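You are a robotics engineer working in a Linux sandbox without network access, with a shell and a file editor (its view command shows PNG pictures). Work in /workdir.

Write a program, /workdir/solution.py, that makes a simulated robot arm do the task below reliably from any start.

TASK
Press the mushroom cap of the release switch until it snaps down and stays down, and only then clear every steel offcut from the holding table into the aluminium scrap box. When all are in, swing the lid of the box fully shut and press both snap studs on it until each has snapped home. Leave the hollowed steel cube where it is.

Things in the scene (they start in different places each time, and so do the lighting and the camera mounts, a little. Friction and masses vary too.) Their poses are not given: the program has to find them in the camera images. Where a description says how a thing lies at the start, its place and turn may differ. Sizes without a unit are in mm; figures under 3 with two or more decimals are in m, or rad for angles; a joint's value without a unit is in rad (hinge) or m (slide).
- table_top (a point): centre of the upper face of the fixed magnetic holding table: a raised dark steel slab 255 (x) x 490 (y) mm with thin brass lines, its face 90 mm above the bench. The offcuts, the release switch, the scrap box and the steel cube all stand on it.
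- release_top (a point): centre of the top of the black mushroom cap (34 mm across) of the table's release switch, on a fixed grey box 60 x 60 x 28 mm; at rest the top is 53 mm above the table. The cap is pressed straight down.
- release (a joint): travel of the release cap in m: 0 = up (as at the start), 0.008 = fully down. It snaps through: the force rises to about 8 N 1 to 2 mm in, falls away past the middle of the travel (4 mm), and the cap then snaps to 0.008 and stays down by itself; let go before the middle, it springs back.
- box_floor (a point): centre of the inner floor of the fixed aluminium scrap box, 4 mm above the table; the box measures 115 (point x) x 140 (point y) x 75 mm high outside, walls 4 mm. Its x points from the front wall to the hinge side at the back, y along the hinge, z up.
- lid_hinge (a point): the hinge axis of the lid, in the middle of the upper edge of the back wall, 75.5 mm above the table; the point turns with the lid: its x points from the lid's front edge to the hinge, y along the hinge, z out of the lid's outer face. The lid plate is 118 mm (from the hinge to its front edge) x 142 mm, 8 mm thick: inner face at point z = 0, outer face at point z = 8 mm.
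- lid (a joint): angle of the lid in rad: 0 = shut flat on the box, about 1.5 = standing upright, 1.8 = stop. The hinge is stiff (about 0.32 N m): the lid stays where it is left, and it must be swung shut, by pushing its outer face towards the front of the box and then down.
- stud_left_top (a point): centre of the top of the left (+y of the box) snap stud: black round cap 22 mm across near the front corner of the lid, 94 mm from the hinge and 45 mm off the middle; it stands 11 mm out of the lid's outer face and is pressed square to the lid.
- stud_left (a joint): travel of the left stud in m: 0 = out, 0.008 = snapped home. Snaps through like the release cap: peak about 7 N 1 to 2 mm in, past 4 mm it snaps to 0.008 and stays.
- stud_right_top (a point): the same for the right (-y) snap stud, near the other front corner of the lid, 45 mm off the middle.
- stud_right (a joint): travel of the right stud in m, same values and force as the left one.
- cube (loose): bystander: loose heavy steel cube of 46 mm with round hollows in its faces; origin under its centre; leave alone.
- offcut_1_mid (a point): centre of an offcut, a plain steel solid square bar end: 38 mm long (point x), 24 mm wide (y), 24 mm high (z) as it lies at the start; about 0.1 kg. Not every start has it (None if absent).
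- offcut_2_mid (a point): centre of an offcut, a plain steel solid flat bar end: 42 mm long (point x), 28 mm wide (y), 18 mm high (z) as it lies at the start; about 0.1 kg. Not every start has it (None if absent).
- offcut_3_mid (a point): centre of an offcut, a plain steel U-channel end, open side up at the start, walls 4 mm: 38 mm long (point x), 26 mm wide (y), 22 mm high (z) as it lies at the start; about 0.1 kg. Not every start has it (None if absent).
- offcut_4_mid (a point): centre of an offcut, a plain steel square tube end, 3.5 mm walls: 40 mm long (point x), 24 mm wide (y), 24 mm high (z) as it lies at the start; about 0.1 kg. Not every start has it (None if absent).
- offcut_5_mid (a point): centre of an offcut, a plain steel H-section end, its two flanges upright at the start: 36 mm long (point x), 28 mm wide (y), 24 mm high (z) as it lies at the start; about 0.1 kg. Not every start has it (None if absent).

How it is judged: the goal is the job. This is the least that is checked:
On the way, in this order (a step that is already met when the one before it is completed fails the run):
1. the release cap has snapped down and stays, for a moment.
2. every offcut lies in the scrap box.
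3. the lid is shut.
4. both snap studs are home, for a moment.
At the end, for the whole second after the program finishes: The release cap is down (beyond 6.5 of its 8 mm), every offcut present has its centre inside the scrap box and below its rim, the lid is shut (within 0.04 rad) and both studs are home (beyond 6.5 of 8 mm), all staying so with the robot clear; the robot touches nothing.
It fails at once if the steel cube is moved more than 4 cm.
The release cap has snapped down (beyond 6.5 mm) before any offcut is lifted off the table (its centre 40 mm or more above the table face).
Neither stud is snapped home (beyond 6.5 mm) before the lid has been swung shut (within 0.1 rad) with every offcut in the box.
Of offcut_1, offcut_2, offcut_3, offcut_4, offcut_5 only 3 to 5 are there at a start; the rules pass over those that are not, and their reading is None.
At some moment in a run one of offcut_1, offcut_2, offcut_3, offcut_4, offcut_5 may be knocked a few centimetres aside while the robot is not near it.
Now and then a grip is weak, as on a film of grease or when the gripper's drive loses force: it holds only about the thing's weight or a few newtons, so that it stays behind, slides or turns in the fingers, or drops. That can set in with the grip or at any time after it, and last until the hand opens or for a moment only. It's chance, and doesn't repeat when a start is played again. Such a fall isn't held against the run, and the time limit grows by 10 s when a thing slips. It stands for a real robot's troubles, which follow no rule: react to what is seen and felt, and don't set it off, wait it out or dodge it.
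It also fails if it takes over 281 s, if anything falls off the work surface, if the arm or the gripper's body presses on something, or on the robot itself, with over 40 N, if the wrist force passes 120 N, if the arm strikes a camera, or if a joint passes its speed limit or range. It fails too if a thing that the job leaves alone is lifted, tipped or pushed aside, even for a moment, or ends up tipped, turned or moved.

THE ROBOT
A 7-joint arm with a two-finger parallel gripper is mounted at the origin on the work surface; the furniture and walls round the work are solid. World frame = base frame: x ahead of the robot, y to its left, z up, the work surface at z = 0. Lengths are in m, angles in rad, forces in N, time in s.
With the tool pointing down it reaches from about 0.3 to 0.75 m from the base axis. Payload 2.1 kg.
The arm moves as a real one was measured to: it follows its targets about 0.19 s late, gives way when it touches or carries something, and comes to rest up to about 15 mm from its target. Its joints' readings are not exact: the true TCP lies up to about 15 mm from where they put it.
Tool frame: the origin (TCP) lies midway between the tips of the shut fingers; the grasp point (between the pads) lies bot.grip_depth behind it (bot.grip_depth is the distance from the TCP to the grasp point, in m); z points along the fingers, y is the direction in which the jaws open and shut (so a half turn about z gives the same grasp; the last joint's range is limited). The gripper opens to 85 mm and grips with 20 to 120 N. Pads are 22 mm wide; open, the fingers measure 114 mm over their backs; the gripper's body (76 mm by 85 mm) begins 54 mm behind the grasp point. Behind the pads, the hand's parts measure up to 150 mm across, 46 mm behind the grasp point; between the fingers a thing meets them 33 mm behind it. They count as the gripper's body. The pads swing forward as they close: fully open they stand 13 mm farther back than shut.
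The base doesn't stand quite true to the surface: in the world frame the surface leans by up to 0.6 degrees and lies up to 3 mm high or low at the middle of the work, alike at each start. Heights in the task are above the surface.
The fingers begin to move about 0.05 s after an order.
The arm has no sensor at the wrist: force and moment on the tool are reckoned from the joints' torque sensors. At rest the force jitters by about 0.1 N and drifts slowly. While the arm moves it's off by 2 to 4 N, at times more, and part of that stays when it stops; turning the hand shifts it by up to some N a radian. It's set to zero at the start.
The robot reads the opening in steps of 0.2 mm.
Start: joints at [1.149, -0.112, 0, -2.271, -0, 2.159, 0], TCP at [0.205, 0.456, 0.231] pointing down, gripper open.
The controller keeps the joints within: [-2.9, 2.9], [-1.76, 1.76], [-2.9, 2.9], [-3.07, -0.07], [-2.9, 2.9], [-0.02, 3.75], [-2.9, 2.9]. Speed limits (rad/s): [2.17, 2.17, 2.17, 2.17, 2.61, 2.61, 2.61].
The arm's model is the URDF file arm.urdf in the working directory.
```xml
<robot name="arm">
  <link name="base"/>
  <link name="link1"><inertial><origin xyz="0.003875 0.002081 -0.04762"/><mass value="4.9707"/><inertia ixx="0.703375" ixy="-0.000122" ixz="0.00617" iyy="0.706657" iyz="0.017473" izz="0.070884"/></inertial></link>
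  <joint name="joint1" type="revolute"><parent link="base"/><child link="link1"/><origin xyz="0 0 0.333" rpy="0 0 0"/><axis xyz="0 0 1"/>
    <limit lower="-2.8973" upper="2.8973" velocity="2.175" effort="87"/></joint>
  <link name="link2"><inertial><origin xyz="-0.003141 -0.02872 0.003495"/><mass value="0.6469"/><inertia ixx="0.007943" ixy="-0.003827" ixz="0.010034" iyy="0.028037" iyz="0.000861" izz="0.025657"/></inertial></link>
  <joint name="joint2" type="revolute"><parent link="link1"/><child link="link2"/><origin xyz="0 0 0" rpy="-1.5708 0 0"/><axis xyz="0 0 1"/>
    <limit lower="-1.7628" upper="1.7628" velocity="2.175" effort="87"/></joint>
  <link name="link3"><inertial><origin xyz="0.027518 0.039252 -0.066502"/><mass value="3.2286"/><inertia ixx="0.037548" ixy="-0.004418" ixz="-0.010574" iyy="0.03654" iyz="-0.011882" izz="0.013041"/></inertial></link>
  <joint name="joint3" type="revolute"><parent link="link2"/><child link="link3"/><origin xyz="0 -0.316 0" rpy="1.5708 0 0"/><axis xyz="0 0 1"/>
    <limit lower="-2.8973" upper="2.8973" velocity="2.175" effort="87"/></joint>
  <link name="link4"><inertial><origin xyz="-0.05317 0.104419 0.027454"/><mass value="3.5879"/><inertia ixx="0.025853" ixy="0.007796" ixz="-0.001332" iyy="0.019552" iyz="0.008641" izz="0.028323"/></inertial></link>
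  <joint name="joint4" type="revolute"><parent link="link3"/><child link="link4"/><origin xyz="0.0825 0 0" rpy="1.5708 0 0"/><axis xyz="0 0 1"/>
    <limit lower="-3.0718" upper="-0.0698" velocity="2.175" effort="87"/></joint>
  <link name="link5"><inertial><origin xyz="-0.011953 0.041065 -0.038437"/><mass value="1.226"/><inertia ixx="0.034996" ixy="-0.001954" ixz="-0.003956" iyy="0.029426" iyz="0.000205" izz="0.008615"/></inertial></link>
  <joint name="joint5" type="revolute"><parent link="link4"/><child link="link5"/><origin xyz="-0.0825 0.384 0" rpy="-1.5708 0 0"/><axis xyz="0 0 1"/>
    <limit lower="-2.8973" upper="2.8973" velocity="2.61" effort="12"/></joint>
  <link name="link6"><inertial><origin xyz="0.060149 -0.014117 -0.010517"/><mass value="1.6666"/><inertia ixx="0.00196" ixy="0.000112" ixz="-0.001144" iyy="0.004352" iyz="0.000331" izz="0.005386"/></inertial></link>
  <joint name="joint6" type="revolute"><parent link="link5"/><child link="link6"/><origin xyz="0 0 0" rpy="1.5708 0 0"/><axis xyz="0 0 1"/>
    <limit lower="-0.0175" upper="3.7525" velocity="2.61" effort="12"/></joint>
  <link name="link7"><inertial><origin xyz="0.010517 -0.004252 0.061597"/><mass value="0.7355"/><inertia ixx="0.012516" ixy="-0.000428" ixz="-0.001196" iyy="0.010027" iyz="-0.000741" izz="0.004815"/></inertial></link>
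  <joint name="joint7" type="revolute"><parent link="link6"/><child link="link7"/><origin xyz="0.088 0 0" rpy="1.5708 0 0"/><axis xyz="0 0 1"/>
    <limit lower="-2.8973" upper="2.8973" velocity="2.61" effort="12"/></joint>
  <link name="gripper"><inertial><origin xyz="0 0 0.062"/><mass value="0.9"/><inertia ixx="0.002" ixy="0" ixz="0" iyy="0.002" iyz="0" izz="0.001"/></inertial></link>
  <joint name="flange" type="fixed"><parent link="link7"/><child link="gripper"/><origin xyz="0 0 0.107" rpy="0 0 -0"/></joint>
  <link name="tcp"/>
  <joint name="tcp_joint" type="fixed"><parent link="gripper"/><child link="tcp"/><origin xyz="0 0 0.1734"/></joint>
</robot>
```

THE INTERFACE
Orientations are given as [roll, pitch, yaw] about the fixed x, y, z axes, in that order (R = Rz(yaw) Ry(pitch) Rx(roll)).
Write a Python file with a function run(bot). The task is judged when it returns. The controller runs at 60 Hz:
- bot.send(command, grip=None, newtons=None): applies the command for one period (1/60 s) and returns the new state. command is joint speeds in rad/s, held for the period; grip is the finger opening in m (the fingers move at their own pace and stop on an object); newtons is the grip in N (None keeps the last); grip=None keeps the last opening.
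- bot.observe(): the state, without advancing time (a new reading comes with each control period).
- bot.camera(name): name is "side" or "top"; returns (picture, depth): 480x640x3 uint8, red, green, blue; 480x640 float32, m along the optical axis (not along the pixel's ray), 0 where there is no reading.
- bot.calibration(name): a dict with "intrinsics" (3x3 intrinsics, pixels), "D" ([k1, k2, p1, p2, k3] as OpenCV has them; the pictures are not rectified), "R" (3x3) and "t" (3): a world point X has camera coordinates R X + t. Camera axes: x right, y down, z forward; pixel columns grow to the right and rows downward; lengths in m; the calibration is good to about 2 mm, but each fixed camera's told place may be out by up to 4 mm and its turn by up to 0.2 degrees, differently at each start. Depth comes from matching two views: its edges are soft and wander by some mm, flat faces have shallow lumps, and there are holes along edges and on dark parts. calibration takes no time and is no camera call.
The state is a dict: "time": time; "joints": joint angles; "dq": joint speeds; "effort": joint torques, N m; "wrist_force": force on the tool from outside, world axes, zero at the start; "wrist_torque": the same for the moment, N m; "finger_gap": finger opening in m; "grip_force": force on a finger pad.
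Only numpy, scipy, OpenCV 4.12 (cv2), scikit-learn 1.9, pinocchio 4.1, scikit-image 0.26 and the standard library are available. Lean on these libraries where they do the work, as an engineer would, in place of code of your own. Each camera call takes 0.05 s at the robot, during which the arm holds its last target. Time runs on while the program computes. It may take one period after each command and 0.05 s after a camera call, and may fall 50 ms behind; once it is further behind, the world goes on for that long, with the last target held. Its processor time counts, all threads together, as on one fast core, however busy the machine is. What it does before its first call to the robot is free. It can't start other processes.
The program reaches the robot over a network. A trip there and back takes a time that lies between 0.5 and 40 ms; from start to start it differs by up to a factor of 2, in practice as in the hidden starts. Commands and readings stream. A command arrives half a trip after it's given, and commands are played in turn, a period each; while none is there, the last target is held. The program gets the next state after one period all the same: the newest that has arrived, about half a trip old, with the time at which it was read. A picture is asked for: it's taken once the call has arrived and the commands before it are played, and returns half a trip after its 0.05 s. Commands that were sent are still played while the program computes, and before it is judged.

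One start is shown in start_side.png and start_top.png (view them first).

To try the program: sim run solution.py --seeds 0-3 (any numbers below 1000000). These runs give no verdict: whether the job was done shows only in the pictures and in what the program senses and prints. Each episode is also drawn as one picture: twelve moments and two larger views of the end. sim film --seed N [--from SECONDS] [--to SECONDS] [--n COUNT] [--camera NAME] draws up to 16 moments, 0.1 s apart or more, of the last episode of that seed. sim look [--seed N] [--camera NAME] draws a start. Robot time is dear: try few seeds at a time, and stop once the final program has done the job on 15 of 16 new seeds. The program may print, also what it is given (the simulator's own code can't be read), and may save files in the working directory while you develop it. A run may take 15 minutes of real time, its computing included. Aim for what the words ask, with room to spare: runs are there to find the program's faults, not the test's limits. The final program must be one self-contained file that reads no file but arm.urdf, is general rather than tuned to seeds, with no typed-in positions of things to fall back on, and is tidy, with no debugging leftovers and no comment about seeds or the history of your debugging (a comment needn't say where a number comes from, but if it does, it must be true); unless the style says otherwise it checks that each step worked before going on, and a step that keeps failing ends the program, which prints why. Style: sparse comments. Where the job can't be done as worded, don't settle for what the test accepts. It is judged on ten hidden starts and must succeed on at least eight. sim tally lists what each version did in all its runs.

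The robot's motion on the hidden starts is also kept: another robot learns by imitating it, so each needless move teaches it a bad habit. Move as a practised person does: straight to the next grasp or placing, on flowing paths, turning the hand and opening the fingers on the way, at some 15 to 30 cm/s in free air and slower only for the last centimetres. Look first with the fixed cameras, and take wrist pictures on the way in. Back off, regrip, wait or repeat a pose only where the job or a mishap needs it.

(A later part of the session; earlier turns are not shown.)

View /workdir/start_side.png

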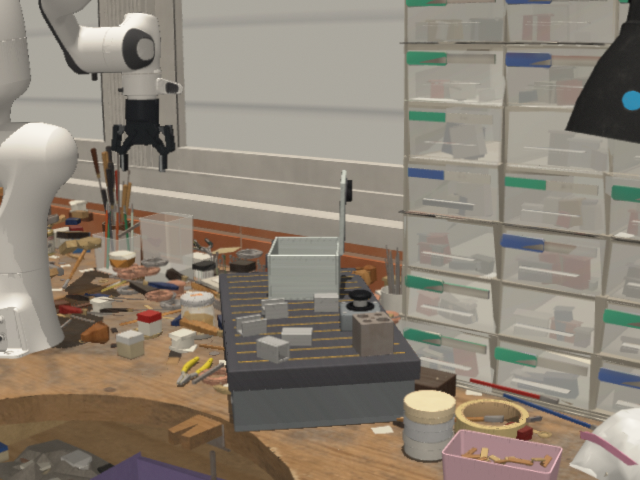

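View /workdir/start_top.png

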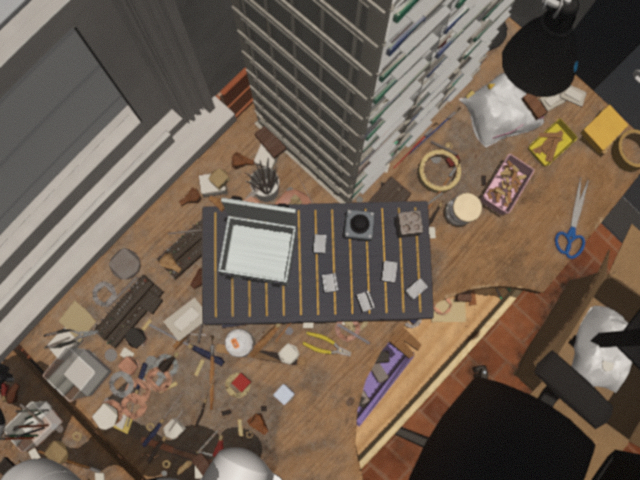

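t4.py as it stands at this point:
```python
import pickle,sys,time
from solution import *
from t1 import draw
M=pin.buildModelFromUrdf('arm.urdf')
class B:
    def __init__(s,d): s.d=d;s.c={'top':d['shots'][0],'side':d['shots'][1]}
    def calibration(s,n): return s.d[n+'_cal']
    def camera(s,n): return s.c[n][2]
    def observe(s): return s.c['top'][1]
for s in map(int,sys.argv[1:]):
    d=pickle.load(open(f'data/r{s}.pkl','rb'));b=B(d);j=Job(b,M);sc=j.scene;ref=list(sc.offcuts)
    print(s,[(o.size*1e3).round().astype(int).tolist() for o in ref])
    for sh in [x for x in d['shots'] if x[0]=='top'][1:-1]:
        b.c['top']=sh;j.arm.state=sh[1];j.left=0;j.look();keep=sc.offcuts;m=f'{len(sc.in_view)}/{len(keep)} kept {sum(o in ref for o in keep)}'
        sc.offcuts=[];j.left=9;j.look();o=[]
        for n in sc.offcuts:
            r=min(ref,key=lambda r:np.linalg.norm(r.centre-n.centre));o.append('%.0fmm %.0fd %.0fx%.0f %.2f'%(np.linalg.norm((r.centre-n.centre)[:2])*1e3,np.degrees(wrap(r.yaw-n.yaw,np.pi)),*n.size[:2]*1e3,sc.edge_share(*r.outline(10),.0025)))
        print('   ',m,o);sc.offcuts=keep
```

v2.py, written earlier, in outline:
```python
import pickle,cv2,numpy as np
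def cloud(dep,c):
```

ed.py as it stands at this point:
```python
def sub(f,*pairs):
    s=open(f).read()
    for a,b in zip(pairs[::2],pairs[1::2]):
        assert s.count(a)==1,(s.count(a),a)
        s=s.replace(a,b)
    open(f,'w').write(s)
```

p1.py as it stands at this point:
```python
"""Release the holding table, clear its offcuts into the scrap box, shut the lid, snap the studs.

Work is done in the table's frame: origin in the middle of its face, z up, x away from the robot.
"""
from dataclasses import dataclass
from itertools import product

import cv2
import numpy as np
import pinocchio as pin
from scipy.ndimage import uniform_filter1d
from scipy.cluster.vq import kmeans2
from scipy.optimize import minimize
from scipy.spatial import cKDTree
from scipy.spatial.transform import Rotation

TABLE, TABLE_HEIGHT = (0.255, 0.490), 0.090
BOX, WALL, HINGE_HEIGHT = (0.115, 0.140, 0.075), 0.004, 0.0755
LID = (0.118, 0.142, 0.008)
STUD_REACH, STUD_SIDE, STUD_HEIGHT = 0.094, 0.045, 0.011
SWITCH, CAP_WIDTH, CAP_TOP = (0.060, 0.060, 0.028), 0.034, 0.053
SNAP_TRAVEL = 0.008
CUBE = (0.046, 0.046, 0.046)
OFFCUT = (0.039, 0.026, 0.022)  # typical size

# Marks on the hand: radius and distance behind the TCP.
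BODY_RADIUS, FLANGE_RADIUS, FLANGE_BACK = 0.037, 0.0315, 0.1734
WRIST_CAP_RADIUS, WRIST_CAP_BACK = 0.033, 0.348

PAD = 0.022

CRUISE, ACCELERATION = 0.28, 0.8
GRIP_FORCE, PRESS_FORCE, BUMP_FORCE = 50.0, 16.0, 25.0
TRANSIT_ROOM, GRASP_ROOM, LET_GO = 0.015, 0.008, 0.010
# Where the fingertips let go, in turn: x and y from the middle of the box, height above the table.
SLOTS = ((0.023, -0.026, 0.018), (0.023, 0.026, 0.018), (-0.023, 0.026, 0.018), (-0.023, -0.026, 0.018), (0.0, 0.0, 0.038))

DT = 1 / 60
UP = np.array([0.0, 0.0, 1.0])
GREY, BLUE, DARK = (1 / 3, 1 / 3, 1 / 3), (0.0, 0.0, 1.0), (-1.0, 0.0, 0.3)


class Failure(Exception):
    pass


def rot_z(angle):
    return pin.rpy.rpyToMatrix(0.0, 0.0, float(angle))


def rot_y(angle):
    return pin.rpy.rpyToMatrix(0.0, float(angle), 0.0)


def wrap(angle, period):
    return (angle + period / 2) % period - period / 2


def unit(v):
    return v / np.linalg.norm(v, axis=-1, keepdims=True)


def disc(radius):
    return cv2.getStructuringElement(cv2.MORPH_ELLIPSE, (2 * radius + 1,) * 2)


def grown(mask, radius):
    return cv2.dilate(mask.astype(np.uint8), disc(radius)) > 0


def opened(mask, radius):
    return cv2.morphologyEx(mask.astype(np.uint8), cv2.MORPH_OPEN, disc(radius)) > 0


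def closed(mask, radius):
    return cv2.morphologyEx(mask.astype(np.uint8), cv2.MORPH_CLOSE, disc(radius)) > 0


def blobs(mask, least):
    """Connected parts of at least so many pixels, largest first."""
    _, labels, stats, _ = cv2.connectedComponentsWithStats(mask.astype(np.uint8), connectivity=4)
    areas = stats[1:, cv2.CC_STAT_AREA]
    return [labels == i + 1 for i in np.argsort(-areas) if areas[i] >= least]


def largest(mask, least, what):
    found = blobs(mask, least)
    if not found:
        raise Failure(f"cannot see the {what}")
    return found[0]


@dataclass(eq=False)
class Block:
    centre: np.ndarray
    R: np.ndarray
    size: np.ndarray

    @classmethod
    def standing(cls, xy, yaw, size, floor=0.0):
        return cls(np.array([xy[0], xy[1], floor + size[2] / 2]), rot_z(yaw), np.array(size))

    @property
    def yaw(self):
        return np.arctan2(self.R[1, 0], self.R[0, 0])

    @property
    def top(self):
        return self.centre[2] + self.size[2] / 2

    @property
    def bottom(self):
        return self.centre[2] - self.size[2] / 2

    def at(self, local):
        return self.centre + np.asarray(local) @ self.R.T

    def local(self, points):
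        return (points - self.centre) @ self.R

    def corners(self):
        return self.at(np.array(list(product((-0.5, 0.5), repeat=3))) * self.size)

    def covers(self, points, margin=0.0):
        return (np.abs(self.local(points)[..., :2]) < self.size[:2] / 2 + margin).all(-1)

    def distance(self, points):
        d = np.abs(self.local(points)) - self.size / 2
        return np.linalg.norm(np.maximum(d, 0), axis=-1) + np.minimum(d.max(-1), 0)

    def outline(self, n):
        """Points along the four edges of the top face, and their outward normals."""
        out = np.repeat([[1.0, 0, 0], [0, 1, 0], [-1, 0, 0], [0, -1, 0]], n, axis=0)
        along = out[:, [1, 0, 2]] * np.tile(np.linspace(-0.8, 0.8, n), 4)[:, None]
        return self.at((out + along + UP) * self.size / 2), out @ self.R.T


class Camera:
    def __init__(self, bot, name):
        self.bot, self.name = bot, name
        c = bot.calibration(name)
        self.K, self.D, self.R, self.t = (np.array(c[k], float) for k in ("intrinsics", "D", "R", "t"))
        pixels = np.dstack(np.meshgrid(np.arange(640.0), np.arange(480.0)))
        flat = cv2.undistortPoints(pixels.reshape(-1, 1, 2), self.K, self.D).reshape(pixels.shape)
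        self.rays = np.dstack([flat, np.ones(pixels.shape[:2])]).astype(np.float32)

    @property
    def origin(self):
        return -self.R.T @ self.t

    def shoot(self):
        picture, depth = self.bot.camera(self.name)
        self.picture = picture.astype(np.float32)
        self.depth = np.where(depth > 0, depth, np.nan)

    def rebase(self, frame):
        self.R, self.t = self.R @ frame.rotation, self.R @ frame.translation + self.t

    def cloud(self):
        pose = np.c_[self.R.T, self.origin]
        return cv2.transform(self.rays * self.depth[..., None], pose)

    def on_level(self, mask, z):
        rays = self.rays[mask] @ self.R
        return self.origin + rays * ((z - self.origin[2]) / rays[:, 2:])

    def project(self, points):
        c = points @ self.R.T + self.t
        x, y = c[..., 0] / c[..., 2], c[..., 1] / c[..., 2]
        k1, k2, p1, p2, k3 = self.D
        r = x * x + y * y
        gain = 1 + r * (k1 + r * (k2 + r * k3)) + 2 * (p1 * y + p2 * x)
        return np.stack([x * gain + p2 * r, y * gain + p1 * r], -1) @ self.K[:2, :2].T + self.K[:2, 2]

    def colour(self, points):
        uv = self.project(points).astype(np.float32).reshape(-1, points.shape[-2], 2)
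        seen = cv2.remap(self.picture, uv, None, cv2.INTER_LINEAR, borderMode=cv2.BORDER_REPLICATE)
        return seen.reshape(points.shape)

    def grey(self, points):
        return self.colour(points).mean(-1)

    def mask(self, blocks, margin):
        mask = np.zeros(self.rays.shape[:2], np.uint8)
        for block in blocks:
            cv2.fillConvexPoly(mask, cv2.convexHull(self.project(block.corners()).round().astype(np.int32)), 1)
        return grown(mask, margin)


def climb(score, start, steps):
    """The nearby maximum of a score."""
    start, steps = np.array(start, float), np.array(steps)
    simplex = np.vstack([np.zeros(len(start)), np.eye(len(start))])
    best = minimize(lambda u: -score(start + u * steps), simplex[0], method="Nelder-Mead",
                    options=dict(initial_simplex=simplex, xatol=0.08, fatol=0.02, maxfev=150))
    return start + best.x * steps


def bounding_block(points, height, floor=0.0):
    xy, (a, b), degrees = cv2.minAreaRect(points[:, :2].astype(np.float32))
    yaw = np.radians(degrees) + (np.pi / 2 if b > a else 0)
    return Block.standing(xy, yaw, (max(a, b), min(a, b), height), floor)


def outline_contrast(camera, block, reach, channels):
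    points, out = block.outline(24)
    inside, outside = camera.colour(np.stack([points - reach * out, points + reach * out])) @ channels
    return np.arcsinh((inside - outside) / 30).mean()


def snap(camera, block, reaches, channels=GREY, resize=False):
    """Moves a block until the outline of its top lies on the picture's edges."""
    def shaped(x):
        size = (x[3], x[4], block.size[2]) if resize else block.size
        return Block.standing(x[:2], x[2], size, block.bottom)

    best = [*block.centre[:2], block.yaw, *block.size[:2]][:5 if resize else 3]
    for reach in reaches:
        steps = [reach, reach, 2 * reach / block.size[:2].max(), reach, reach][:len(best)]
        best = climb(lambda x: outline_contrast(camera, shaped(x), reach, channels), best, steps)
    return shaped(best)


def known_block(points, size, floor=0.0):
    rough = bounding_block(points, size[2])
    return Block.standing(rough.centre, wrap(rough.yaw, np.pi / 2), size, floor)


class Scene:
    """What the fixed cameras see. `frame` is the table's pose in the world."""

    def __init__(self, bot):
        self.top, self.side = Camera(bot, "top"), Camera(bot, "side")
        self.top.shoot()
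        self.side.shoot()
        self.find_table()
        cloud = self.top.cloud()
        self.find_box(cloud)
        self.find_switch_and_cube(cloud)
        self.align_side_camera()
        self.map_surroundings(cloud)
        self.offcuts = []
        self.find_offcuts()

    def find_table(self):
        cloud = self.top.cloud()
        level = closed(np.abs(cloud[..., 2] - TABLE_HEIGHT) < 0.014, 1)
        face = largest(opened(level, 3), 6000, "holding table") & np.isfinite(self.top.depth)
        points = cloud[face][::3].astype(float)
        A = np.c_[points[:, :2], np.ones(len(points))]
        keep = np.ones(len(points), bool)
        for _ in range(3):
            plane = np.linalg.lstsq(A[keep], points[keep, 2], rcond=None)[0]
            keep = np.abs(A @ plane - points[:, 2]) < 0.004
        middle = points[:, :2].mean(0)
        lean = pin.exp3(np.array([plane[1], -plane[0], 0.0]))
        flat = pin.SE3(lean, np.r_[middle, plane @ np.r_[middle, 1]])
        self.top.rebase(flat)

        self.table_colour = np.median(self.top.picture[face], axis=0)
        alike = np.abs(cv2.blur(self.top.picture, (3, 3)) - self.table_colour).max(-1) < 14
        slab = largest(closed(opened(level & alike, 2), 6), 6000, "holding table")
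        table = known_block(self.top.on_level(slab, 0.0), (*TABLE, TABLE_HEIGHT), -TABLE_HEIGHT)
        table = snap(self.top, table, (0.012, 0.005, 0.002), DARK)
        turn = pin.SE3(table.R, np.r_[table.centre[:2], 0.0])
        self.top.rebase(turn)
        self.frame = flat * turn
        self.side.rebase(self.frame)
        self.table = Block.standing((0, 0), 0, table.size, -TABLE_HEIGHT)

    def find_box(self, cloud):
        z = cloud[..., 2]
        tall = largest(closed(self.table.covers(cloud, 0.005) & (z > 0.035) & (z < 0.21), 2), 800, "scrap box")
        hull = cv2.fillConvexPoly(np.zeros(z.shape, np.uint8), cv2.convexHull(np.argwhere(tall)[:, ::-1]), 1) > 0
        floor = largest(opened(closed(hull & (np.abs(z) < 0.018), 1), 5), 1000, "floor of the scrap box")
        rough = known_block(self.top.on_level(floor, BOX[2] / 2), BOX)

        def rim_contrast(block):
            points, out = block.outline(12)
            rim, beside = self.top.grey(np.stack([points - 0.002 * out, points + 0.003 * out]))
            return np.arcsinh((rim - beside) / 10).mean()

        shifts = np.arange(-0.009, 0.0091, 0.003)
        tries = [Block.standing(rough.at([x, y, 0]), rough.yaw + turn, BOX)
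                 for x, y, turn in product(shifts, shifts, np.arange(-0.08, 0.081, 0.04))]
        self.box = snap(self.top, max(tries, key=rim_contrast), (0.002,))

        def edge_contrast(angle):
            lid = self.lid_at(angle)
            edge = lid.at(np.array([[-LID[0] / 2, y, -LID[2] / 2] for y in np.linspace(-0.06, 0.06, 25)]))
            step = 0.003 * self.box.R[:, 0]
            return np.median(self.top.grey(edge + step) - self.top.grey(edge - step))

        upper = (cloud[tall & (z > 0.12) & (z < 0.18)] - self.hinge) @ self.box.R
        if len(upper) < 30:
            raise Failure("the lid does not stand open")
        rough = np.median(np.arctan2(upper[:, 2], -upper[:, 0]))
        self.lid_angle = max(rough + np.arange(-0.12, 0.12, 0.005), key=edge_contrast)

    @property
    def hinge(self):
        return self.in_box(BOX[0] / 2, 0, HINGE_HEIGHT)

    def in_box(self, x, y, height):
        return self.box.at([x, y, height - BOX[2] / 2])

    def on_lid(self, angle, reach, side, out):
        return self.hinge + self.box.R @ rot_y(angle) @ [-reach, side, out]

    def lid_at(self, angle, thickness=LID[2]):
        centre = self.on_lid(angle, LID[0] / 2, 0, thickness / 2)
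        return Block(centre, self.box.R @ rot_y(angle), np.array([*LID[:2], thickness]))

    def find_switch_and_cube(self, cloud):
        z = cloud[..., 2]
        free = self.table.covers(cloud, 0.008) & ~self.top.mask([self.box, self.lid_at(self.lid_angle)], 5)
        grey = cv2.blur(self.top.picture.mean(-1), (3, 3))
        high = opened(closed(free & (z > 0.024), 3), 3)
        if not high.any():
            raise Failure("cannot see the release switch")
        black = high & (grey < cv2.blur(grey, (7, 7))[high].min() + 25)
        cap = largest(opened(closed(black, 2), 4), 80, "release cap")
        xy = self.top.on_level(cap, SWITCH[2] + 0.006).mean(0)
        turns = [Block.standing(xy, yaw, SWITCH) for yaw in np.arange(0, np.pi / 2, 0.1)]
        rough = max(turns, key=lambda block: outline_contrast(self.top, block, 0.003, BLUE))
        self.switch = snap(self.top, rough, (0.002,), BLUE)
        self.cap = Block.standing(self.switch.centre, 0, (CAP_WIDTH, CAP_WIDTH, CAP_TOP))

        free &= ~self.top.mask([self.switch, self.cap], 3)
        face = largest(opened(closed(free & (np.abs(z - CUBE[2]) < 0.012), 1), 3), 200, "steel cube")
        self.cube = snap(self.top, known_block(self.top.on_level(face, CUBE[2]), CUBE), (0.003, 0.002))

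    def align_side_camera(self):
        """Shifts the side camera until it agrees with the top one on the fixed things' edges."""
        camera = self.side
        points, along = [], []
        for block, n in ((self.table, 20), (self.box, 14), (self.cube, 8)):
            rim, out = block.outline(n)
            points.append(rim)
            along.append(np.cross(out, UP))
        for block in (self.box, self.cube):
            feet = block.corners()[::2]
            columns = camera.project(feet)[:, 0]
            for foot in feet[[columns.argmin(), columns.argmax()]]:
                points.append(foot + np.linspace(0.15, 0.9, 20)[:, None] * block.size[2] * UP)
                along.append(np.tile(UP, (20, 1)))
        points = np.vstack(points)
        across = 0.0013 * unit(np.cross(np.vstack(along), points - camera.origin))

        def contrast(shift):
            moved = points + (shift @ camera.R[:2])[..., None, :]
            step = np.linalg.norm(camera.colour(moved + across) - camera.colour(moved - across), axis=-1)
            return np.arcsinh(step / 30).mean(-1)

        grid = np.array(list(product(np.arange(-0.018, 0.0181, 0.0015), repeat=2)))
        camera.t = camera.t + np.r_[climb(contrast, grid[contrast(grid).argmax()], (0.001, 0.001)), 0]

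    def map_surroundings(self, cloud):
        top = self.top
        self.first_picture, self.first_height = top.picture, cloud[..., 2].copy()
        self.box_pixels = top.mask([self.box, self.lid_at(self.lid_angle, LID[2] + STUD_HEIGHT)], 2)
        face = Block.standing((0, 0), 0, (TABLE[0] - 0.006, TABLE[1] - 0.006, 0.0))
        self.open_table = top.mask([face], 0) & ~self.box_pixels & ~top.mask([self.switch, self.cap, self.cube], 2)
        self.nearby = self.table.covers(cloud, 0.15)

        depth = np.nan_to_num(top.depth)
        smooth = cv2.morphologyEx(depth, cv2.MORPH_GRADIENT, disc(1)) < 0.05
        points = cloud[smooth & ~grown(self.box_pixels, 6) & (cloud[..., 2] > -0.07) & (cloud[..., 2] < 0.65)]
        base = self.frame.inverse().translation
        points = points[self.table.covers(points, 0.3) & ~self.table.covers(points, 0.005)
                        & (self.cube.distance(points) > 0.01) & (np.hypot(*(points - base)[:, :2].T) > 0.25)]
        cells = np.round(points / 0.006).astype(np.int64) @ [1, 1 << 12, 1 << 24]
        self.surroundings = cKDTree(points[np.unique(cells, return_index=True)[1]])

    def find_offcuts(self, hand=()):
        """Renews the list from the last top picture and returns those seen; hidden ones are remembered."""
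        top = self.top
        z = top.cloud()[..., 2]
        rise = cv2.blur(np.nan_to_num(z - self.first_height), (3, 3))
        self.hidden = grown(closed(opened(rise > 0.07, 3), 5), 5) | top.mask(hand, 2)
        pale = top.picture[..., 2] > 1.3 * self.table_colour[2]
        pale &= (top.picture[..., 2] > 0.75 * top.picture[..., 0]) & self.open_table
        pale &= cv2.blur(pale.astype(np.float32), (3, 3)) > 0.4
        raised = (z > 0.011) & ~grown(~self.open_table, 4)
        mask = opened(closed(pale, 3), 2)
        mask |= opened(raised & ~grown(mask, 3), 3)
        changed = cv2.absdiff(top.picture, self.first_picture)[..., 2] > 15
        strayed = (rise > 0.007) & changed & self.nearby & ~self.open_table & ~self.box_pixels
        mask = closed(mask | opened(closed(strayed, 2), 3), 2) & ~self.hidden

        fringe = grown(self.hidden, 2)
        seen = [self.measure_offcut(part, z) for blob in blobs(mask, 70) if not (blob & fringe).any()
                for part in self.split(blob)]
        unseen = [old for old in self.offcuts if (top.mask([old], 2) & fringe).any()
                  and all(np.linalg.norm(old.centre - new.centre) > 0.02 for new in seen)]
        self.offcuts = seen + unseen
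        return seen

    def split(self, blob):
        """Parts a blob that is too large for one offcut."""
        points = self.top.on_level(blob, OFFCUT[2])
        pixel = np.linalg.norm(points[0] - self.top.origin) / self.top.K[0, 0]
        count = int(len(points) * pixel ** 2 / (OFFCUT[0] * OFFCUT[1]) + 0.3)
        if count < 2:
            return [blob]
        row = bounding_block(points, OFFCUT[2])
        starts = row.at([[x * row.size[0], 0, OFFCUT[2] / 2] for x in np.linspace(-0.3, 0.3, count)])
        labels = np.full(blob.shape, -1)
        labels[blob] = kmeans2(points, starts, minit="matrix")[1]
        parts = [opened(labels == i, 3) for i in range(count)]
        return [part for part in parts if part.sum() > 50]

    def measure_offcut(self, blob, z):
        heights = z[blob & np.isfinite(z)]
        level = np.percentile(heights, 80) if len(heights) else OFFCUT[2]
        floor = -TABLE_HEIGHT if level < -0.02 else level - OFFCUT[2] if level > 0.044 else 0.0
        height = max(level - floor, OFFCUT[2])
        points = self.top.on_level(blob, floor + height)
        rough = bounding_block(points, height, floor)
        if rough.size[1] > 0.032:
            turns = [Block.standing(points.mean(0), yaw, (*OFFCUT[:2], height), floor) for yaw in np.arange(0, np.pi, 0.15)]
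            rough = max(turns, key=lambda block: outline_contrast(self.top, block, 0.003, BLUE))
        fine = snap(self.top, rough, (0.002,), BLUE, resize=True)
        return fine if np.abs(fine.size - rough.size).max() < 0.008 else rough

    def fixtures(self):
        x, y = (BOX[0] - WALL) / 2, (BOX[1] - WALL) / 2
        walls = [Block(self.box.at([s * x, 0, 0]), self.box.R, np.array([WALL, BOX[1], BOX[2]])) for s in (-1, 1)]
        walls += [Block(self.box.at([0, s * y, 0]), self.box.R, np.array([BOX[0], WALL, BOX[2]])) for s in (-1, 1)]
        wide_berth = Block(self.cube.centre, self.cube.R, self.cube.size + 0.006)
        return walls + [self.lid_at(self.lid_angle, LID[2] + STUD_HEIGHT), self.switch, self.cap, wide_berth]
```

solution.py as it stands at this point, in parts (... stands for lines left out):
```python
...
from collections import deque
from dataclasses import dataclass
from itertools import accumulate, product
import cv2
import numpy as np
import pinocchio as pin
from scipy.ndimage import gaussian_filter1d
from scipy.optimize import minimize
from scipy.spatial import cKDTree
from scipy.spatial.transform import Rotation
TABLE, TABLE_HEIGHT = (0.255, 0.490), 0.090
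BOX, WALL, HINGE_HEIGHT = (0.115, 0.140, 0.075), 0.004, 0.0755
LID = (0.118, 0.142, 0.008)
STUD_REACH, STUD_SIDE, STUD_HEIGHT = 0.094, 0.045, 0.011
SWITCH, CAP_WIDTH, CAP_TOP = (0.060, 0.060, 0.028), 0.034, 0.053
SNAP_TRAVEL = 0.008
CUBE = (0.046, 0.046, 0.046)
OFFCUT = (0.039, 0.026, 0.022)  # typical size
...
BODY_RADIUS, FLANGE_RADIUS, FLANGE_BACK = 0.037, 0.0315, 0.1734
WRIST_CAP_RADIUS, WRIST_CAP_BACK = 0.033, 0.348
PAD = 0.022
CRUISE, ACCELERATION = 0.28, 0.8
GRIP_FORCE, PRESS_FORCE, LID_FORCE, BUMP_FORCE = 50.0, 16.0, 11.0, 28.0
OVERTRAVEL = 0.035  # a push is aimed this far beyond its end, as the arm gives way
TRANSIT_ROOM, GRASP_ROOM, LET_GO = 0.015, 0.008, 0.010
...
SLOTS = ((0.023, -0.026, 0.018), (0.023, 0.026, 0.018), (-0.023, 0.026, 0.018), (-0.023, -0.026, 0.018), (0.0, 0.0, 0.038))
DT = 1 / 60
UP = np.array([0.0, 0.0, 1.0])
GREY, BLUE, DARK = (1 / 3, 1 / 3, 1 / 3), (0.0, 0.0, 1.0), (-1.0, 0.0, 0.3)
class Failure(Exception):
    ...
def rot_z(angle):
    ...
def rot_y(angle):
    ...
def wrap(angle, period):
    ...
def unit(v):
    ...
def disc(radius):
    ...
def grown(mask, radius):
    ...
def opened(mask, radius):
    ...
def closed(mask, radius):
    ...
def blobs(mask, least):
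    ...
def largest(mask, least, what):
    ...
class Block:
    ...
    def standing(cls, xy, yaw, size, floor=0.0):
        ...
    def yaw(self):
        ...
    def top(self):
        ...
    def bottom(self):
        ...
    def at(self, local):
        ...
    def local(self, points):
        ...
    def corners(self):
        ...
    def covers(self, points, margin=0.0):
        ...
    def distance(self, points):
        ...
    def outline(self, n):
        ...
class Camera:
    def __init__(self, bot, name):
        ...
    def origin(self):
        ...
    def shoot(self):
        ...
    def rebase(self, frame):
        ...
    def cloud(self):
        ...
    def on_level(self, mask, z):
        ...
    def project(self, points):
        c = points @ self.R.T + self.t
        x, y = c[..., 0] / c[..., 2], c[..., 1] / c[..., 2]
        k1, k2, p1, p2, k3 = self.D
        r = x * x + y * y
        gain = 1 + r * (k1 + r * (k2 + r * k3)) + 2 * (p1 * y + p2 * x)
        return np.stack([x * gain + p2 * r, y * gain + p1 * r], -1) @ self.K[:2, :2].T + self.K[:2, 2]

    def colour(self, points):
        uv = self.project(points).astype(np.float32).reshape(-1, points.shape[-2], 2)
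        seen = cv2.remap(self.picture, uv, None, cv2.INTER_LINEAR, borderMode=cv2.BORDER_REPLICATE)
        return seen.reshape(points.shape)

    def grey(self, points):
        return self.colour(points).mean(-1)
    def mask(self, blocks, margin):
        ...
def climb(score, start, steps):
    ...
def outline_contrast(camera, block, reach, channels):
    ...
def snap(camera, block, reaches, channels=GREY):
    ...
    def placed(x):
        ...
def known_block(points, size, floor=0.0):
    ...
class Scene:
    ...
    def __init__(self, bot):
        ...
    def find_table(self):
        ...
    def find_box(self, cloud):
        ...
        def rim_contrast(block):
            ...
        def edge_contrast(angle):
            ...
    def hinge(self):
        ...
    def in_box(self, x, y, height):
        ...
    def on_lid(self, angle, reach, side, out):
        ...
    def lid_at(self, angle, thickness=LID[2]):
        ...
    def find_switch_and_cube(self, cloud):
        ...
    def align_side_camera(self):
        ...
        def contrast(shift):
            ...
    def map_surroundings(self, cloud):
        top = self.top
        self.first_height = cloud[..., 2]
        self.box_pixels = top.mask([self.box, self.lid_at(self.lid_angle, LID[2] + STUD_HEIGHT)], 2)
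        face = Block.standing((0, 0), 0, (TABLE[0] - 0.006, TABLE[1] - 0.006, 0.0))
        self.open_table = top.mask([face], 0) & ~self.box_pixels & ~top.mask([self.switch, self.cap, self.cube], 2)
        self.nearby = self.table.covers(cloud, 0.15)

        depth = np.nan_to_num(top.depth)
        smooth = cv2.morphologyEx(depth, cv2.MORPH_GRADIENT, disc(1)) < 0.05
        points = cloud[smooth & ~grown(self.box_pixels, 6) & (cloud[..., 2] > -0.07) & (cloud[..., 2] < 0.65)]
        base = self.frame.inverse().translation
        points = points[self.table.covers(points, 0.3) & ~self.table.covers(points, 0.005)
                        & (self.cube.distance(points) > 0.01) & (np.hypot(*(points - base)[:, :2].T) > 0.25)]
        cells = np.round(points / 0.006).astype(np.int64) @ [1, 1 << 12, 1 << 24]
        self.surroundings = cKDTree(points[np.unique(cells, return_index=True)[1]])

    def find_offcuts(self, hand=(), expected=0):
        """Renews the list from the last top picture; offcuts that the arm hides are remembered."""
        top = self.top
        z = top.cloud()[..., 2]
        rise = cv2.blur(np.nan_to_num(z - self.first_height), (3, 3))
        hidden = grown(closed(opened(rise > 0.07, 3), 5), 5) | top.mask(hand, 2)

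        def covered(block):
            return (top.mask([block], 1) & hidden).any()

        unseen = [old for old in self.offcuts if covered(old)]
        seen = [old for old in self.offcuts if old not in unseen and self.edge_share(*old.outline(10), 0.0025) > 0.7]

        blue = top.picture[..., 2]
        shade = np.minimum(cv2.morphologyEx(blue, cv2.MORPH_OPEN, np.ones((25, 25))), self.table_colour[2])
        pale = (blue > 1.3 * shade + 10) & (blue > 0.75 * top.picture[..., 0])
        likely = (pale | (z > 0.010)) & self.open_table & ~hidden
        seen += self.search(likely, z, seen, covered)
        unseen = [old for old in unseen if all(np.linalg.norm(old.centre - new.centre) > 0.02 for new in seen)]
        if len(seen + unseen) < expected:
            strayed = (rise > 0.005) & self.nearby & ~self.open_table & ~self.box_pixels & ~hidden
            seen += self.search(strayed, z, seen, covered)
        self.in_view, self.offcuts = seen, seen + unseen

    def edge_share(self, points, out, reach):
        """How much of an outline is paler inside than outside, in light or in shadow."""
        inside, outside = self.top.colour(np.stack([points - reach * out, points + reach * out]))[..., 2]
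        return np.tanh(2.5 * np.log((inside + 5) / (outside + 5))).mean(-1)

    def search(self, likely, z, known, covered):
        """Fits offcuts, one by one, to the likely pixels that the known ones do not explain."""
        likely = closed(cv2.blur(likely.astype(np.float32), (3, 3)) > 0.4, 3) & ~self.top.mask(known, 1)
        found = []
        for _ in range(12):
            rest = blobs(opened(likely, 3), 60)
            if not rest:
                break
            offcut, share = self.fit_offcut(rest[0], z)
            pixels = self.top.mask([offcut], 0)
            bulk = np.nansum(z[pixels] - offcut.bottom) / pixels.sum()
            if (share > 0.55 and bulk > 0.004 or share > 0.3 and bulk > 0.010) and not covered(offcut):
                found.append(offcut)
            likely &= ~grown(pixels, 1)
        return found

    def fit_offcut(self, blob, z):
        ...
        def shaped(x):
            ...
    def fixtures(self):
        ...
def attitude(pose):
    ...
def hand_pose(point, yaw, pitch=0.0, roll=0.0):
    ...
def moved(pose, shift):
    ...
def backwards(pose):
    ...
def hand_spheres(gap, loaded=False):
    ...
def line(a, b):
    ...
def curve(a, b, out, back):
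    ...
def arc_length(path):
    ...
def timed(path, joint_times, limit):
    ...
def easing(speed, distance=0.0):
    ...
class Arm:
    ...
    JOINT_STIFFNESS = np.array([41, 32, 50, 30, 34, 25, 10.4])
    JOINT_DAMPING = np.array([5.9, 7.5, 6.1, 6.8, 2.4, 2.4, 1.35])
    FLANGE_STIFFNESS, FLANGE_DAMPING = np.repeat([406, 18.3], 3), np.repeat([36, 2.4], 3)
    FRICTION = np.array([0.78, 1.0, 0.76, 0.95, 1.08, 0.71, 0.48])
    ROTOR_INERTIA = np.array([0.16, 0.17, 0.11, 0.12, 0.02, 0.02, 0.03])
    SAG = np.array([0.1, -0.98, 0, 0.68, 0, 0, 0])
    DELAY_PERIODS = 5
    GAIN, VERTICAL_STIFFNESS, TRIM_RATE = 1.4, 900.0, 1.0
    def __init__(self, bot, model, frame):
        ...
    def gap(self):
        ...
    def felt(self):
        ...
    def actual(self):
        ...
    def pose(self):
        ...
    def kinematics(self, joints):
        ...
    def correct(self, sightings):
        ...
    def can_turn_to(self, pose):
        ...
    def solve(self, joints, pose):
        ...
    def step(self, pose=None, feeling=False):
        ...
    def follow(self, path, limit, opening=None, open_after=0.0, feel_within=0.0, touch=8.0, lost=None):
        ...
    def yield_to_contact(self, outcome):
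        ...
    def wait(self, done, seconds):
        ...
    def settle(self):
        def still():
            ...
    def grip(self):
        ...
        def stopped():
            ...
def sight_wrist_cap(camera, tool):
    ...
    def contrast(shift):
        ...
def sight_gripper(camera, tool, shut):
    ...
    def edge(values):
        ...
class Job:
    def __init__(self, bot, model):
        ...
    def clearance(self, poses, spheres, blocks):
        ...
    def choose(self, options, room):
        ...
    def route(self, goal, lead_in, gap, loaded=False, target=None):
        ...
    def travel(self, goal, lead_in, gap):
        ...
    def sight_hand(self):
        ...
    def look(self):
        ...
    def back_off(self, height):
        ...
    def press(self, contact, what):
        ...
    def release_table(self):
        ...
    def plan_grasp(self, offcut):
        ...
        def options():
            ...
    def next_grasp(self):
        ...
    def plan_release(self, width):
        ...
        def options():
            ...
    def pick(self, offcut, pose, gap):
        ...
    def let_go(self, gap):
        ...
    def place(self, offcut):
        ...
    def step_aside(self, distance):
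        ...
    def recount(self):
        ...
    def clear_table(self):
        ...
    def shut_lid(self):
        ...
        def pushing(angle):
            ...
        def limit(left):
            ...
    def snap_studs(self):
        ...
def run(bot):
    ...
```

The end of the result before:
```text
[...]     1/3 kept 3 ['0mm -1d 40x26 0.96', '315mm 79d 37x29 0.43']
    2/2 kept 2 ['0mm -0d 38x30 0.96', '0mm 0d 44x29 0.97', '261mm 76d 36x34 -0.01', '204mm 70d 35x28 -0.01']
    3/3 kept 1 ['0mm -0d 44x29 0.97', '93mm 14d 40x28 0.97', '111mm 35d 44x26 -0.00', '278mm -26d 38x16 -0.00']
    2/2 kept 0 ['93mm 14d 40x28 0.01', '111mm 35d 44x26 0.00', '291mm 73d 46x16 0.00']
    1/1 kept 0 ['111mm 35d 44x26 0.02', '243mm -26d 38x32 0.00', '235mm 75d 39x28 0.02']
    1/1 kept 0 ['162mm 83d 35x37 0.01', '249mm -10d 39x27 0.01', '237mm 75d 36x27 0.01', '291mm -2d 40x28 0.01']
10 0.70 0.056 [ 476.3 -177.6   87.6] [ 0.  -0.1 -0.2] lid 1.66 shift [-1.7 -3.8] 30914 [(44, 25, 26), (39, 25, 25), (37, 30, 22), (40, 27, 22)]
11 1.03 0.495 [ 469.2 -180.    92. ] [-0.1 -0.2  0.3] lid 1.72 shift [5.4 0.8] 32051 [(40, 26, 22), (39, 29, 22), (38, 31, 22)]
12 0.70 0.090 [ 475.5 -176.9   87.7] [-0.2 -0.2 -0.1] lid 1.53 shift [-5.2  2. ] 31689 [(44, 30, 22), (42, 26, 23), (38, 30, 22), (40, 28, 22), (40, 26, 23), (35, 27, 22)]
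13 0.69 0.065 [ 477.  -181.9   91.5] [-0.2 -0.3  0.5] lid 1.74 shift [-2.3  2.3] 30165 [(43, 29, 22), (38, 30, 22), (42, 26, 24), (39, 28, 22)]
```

```bash
cd /workdir; cat > t5.py <<'E'
import pickle,sys
sys.argv=sys.argv[:1]
from t4 import *
from v2 import col
I=[];f=Scene.fit_offcut;se=Scene.search
def fit(s,b,z):
    o,sh=f(s,b,z);p=s.top.mask([o],0);print('   ',b.sum(),(np.r_[o.centre,o.size]*1e3).round(),'%.2f bulk %.1f cover %.2f'%(sh,np.nanmean(z[p]-o.bottom)*1e3,b[p].mean()));return o,sh
def search(s,l,z,*a):
    im=s.top.picture[...,::-1].astype(np.uint8);im[l]=(0,0,255);s.dbg=im;return se(s,l,z,*a)
Scene.fit_offcut=fit;Scene.search=search
for s in(0,1,9):
    print(s);d=pickle.load(open(f'data/r{s}.pkl','rb'));b=B(d);j=Job(b,M);sc=j.scene;a=sc.dbg
    b.c['top']=[x for x in d['shots'] if x[0]=='top'][4];sc.top.shoot();r=sc.top.cloud()[...,2]-sc.first_height
    I.append(np.hstack([cv2.resize(x[130:390,130:500],None,fx=2,fy=2,interpolation=0) for x in(a,col(np.nan_to_num(r),-.015,.015,np.isfinite(r)))]))
cv2.imwrite('t.png',np.vstack(I))
E
python3 t5.py
```

View /workdir/t.png

```text
0
    340 [-66.  46.  11.  43.  29.  22.] 0.96 bulk 12.5 cover 0.93
    321 [-19.  -1.  11.  38.  30.  22.] 0.95 bulk 12.4 cover 0.90
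    297 [-83. -68.  13.  42.  25.  25.] 0.96 bulk 17.2 cover 0.88
    288 [ -10. -177.   12.   40.   25.   24.] 0.95 bulk 17.0 cover 0.89
    267 [  -0. -106.   11.   39.   28.   22.] 0.93 bulk 2.8 cover 0.83
1
    1216 [ -85. -145.   11.   39.   25.   22.] 0.96 bulk 17.9 cover 0.96
    896 [-76. -72.  11.  37.  29.  22.] 0.93 bulk 12.9 cover 0.97
    838 [-116.  189.   11.   36.   22.   22.] 0.46 bulk -17.2 cover 0.71
    550 [-116. -106.   11.   44.   25.   22.] 0.38 bulk -11.2 cover 0.73
    368 [-111.  166.   11.   42.   26.   22.] 0.40 bulk -1.7 cover 0.53
    349 [64. 58. 11. 43. 29. 22.] 0.94 bulk 16.1 cover 0.89
    287 [ -33. -210.   11.   38.   28.   22.] 0.83 bulk 6.5 cover 0.83
    241 [-111.  213.   11.   44.   29.   22.] 0.45 bulk -4.9 cover 0.62
    194 [-115.  -52.   11.   38.   30.   22.] 0.26 bulk -12.7 cover 0.41
    187 [ 102. -170.   11.   44.   25.   22.] 0.46 bulk 6.6 cover 0.29
    171 [-114.  133.   11.   41.   23.   22.] 0.44 bulk -4.1 cover 0.54
    133 [103. 222.  11.  44.  16.  22.] 0.42 bulk 11.3 cover 0.35
9
    2581 [-64.  44.  11.  38.  30.  22.] 0.97 bulk 10.6 cover 0.98
    2223 [-91.   1.  11.  44.  29.  22.] 0.98 bulk 13.7 cover 0.96
    1774 [-107.  138.   11.   39.   26.   22.] 0.48 bulk -4.4 cover 0.88
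    861 [-111.  110.   11.   35.   31.   22.] 0.43 bulk -1.9 cover 0.62
    737 [ -55. -179.   11.   40.   26.   22.] 0.98 bulk 15.8 cover 0.92
    649 [-125.   28.   11.   42.   17.   22.] 0.46 bulk -36.0 cover 0.40
    596 [-105.  152.   11.   41.   24.   22.] 0.46 bulk -4.5 cover 0.31
    518 [-113.   88.   11.   46.   23.   22.] 0.41 bulk -7.0 cover 0.32
    478 [-104.  163.   11.   43.   29.   22.] 0.41 bulk -4.9 cover 0.31
    433 [-105. -174.   11.   45.   24.   22.] 0.38 bulk -2.0 cover 0.56
    393 [-106.   62.   11.   40.   24.   22.] 0.31 bulk -2.6 cover 0.74
    345 [-102.  179.   11.   45.   24.   22.] 0.38 bulk -3.1 cover 0.38
```

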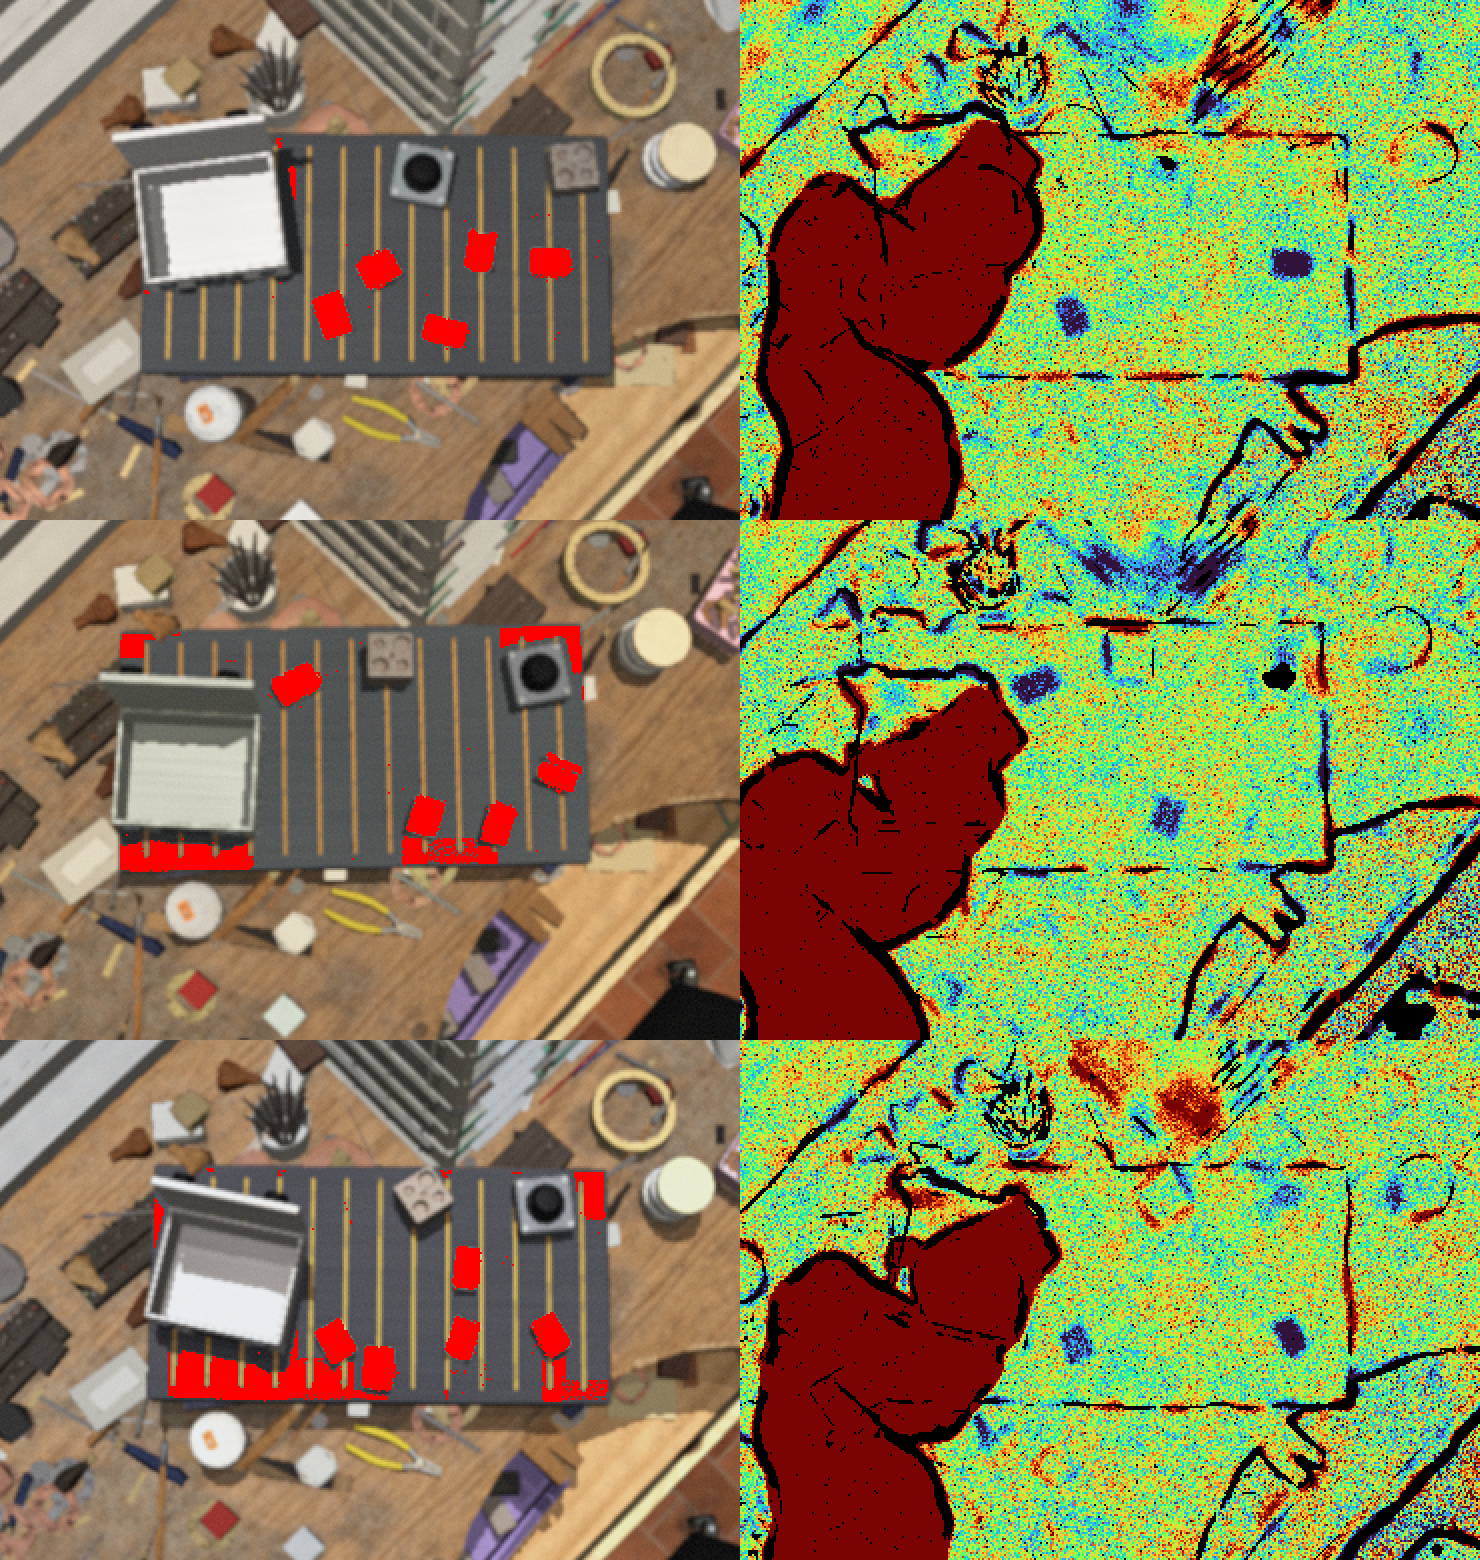

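```bash
cd /workdir; python3 - <<'E'
from ed import sub
sub('solution.py','''        pale = (blue > 1.3 * shade + 10) & (blue > 0.75 * top.picture[..., 0])
''','''        shaded = (blue > 1.3 * shade + 10) & grown(opened(z > 0.003, 1), 1)
        pale = (shaded | (blue > 1.3 * self.table_colour[2])) & (blue > 0.75 * top.picture[..., 0])
''','''            bulk = np.nansum(z[pixels] - offcut.bottom) / pixels.sum()
            if (share > 0.55 and bulk > 0.004 or share > 0.3 and bulk > 0.010) and not covered(offcut):
''','''            raised = (z[pixels] > offcut.bottom + 0.005).mean()
            solid = raised > 0.7 and likely[pixels].mean() > 0.7
            if (share > 0.8 or share > 0.6 and raised > 0.2 or share > 0.35 and solid) and not covered(offcut):
''','range(12):','range(20):',
'''            strayed = (rise > 0.005) & self.nearby & ~self.open_table & ~self.box_pixels & ~hidden
            seen += self.search(strayed, z, seen, covered)
''','''            changed = (rise > 0.004) & (np.abs(blue - self.first_picture[..., 2]) > 15)
            elsewhere = changed & self.nearby & ~self.open_table & ~self.box_pixels & ~hidden
            for stray in self.search(elsewhere, z, seen, covered):
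                now, before = (self.edge_share(*stray.outline(16), 0.003, p) for p in (top.picture, self.first_picture))
                if now > before + 0.35:
                    seen.append(stray)
''','def edge_share(self, points, out, reach):','def edge_share(self, points, out, reach, picture=None):',
'points + reach * out]))[..., 2]','points + reach * out]), picture)[..., 2]',
'''    def colour(self, points):
''','''    def colour(self, points, picture=None):
        picture = self.picture if picture is None else picture
''','cv2.remap(self.picture,','cv2.remap(picture,','self.first_height = cloud[..., 2]','self.first_picture, self.first_height = top.picture, cloud[..., 2]',
'self.nearby = self.table.covers(cloud, 0.15)','self.nearby = closed(self.table.covers(cloud, 0.15) & (cloud[..., 2] < 0.06), 2)')
E
OMP_NUM_THREADS=1 python3 t4.py 0 1 2 3 4 5 6 7 8 9;  OMP_NUM_THREADS=1 python3 t1.py | grep -v B/R | tail -4
```

```text
0 [[43, 29, 22], [38, 30, 22], [42, 25, 25], [40, 25, 24], [39, 28, 22]]
    1/5 kept 5 ['0mm -1d 40x25 0.95']
    1/5 kept 5 ['0mm -0d 40x25 0.95']
    4/4 kept 4 ['0mm 0d 43x29 0.96', '0mm 0d 38x30 0.94', '0mm 0d 42x26 0.95', '0mm -0d 39x28 0.90']
    3/3 kept 3 ['0mm 0d 42x25 0.95', '0mm -1d 38x30 0.95', '0mm 0d 39x28 0.90']
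    2/2 kept 2 ['0mm 0d 42x25 0.95', '0mm 0d 39x28 0.90']
    1/1 kept 1 ['0mm -0d 39x28 0.90']
    0/0 kept 0 []
1 [[43, 29, 22], [37, 29, 22], [39, 25, 24], [38, 28, 22]]
    1/4 kept 4 ['0mm -0d 43x29 0.93']
    1/4 kept 4 ['0mm -0d 43x29 0.93']
    3/3 kept 3 ['0mm 1d 37x29 0.92', '0mm 1d 38x28 0.82', '0mm 0d 39x25 0.95']
    2/2 kept 2 ['0mm 0d 39x25 0.95', '0mm -0d 38x28 0.82']
    1/1 kept 1 ['0mm 1d 39x29 0.82']
    0/0 kept 0 []
2 [[43, 30, 22], [41, 29, 22], [42, 26, 23], [40, 26, 23]]
    2/4 kept 4 ['0mm 1d 43x30 0.91', '0mm -0d 40x26 0.93']
    2/4 kept 4 ['0mm 1d 44x30 0.91', '0mm 0d 39x25 0.93']
    3/3 kept 3 ['0mm 0d 43x30 0.94', '1mm -0d 44x26 0.93', '1mm 1d 40x28 0.87']
    2/2 kept 2 ['0mm 0d 43x30 0.94', '0mm -1d 42x28 0.96']
    1/1 kept 1 ['0mm -2d 42x28 0.93']
    0/0 kept 0 []
3 [[40, 26, 24], [37, 30, 22], [43, 26, 22]]
    0/3 kept 3 []
    0/3 kept 3 []
    2/2 kept 2 ['0mm -0d 43x26 0.95', '0mm -0d 38x30 0.94']
    1/1 kept 1 ['0mm 1d 38x30 0.94']
    0/0 kept 0 []
4 [[44, 30, 22], [39, 25, 25], [42, 25, 22], [39, 28, 22]]
    0/4 kept 4 []
    1/4 kept 4 ['0mm 0d 39x28 0.94']
    3/3 kept 3 ['0mm -1d 44x30 0.96', '0mm 0d 39x25 0.96', '0mm 0d 42x25 0.95']
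    2/2 kept 2 ['0mm -0d 42x25 0.95']
    1/1 kept 1 ['0mm -1d 44x30 0.96']
    0/0 kept 0 []
5 [[43, 30, 22], [38, 30, 22], [42, 26, 23]]
    0/3 kept 3 []
    0/3 kept 3 ['117mm -5d 40x17 0.97']
    2/2 kept 2 ['0mm -0d 44x30 0.97', '0mm -0d 42x26 0.96']
    1/1 kept 1 ['0mm -0d 42x26 0.97']
    0/0 kept 0 []
6 [[43, 29, 22], [38, 30, 22], [39, 28, 22]]
    2/3 kept 3 ['0mm -0d 43x29 0.97', '0mm -0d 39x28 0.93']
    2/3 kept 3 ['0mm 0d 43x29 0.97', '0mm 0d 39x28 0.92']
    2/2 kept 2 ['0mm -0d 43x29 0.97', '0mm 1d 38x30 0.94']
    1/1 kept 1 ['0mm -0d 43x29 0.97']
    0/0 kept 0 []
7 [[43, 29, 22], [41, 26, 25], [38, 29, 22], [39, 25, 22]]
    2/4 kept 4 ['0mm 0d 41x26 0.96', '0mm 0d 39x25 0.96']
    1/4 kept 4 ['0mm 0d 41x26 0.96']
    3/3 kept 3 ['0mm -0d 43x29 0.95', '0mm -1d 37x30 0.93', '0mm -0d 41x26 0.95']
    2/2 kept 2 ['0mm -0d 43x29 0.95', '0mm 0d 41x26 0.95']
    1/1 kept 1 ['0mm 0d 43x29 0.95']
    0/0 kept 0 []
8 [[44, 30, 22], [40, 28, 22], [38, 30, 22]]
    2/3 kept 3 ['0mm 0d 41x28 0.97', '0mm -0d 38x30 0.97']
    2/3 kept 3 ['0mm -0d 38x30 0.97', '0mm 0d 40x28 0.97']
    2/3 kept 3 ['2mm -1d 38x30 0.95', '0mm -0d 40x28 0.97']
    2/2 kept 2 ['0mm -1d 44x30 0.98', '1mm -1d 38x30 0.95']
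    1/1 kept 0 ['71mm -1d 38x31 0.00']
    0/0 kept 0 []
9 [[44, 29, 22], [38, 30, 22], [40, 26, 24], [40, 28, 22], [43, 26, 23]]
    1/5 kept 5 ['0mm -1d 39x26 0.96']
    1/5 kept 5 ['0mm -0d 40x26 0.96']
    4/4 kept 4 ['0mm -0d 38x30 0.96', '0mm 0d 44x29 0.97', '0mm 0d 40x28 0.94', '0mm 0d 44x26 0.96']
    3/3 kept 3 ['0mm -0d 44x29 0.97', '0mm 0d 40x28 0.94', '0mm -0d 44x26 0.96']
    2/2 kept 2 ['0mm -0d 44x26 0.96', '0mm 0d 40x28 0.94']
    1/1 kept 1 ['0mm -0d 44x26 0.96']
    0/0 kept 0 []
10 0.55 0.026 [ 476.3 -177.6   87.6] [ 0.  -0.1 -0.2] lid 1.66 shift [-1.7 -3.8] 30914 [(44, 25, 26), (39, 25, 25), (37, 30, 22), (40, 27, 22)]
11 0.51 0.026 [ 469.2 -180.    92. ] [-0.1 -0.2  0.3] lid 1.72 shift [5.4 0.8] 32051 [(40, 26, 25), (38, 31, 22), (39, 29, 22)]
12 0.66 0.027 [ 475.5 -176.9   87.7] [-0.2 -0.2 -0.1] lid 1.53 shift [-5.2  2. ] 31689 [(44, 30, 22), (42, 26, 23), (38, 30, 22), (40, 28, 22), (40, 26, 23)]
13 0.60 0.017 [ 477.  -181.9   91.5] [-0.2 -0.3  0.5] lid 1.74 shift [-2.3  2.3] 30165 [(43, 29, 22), (38, 30, 22), (42, 26, 24), (39, 28, 22)]
```

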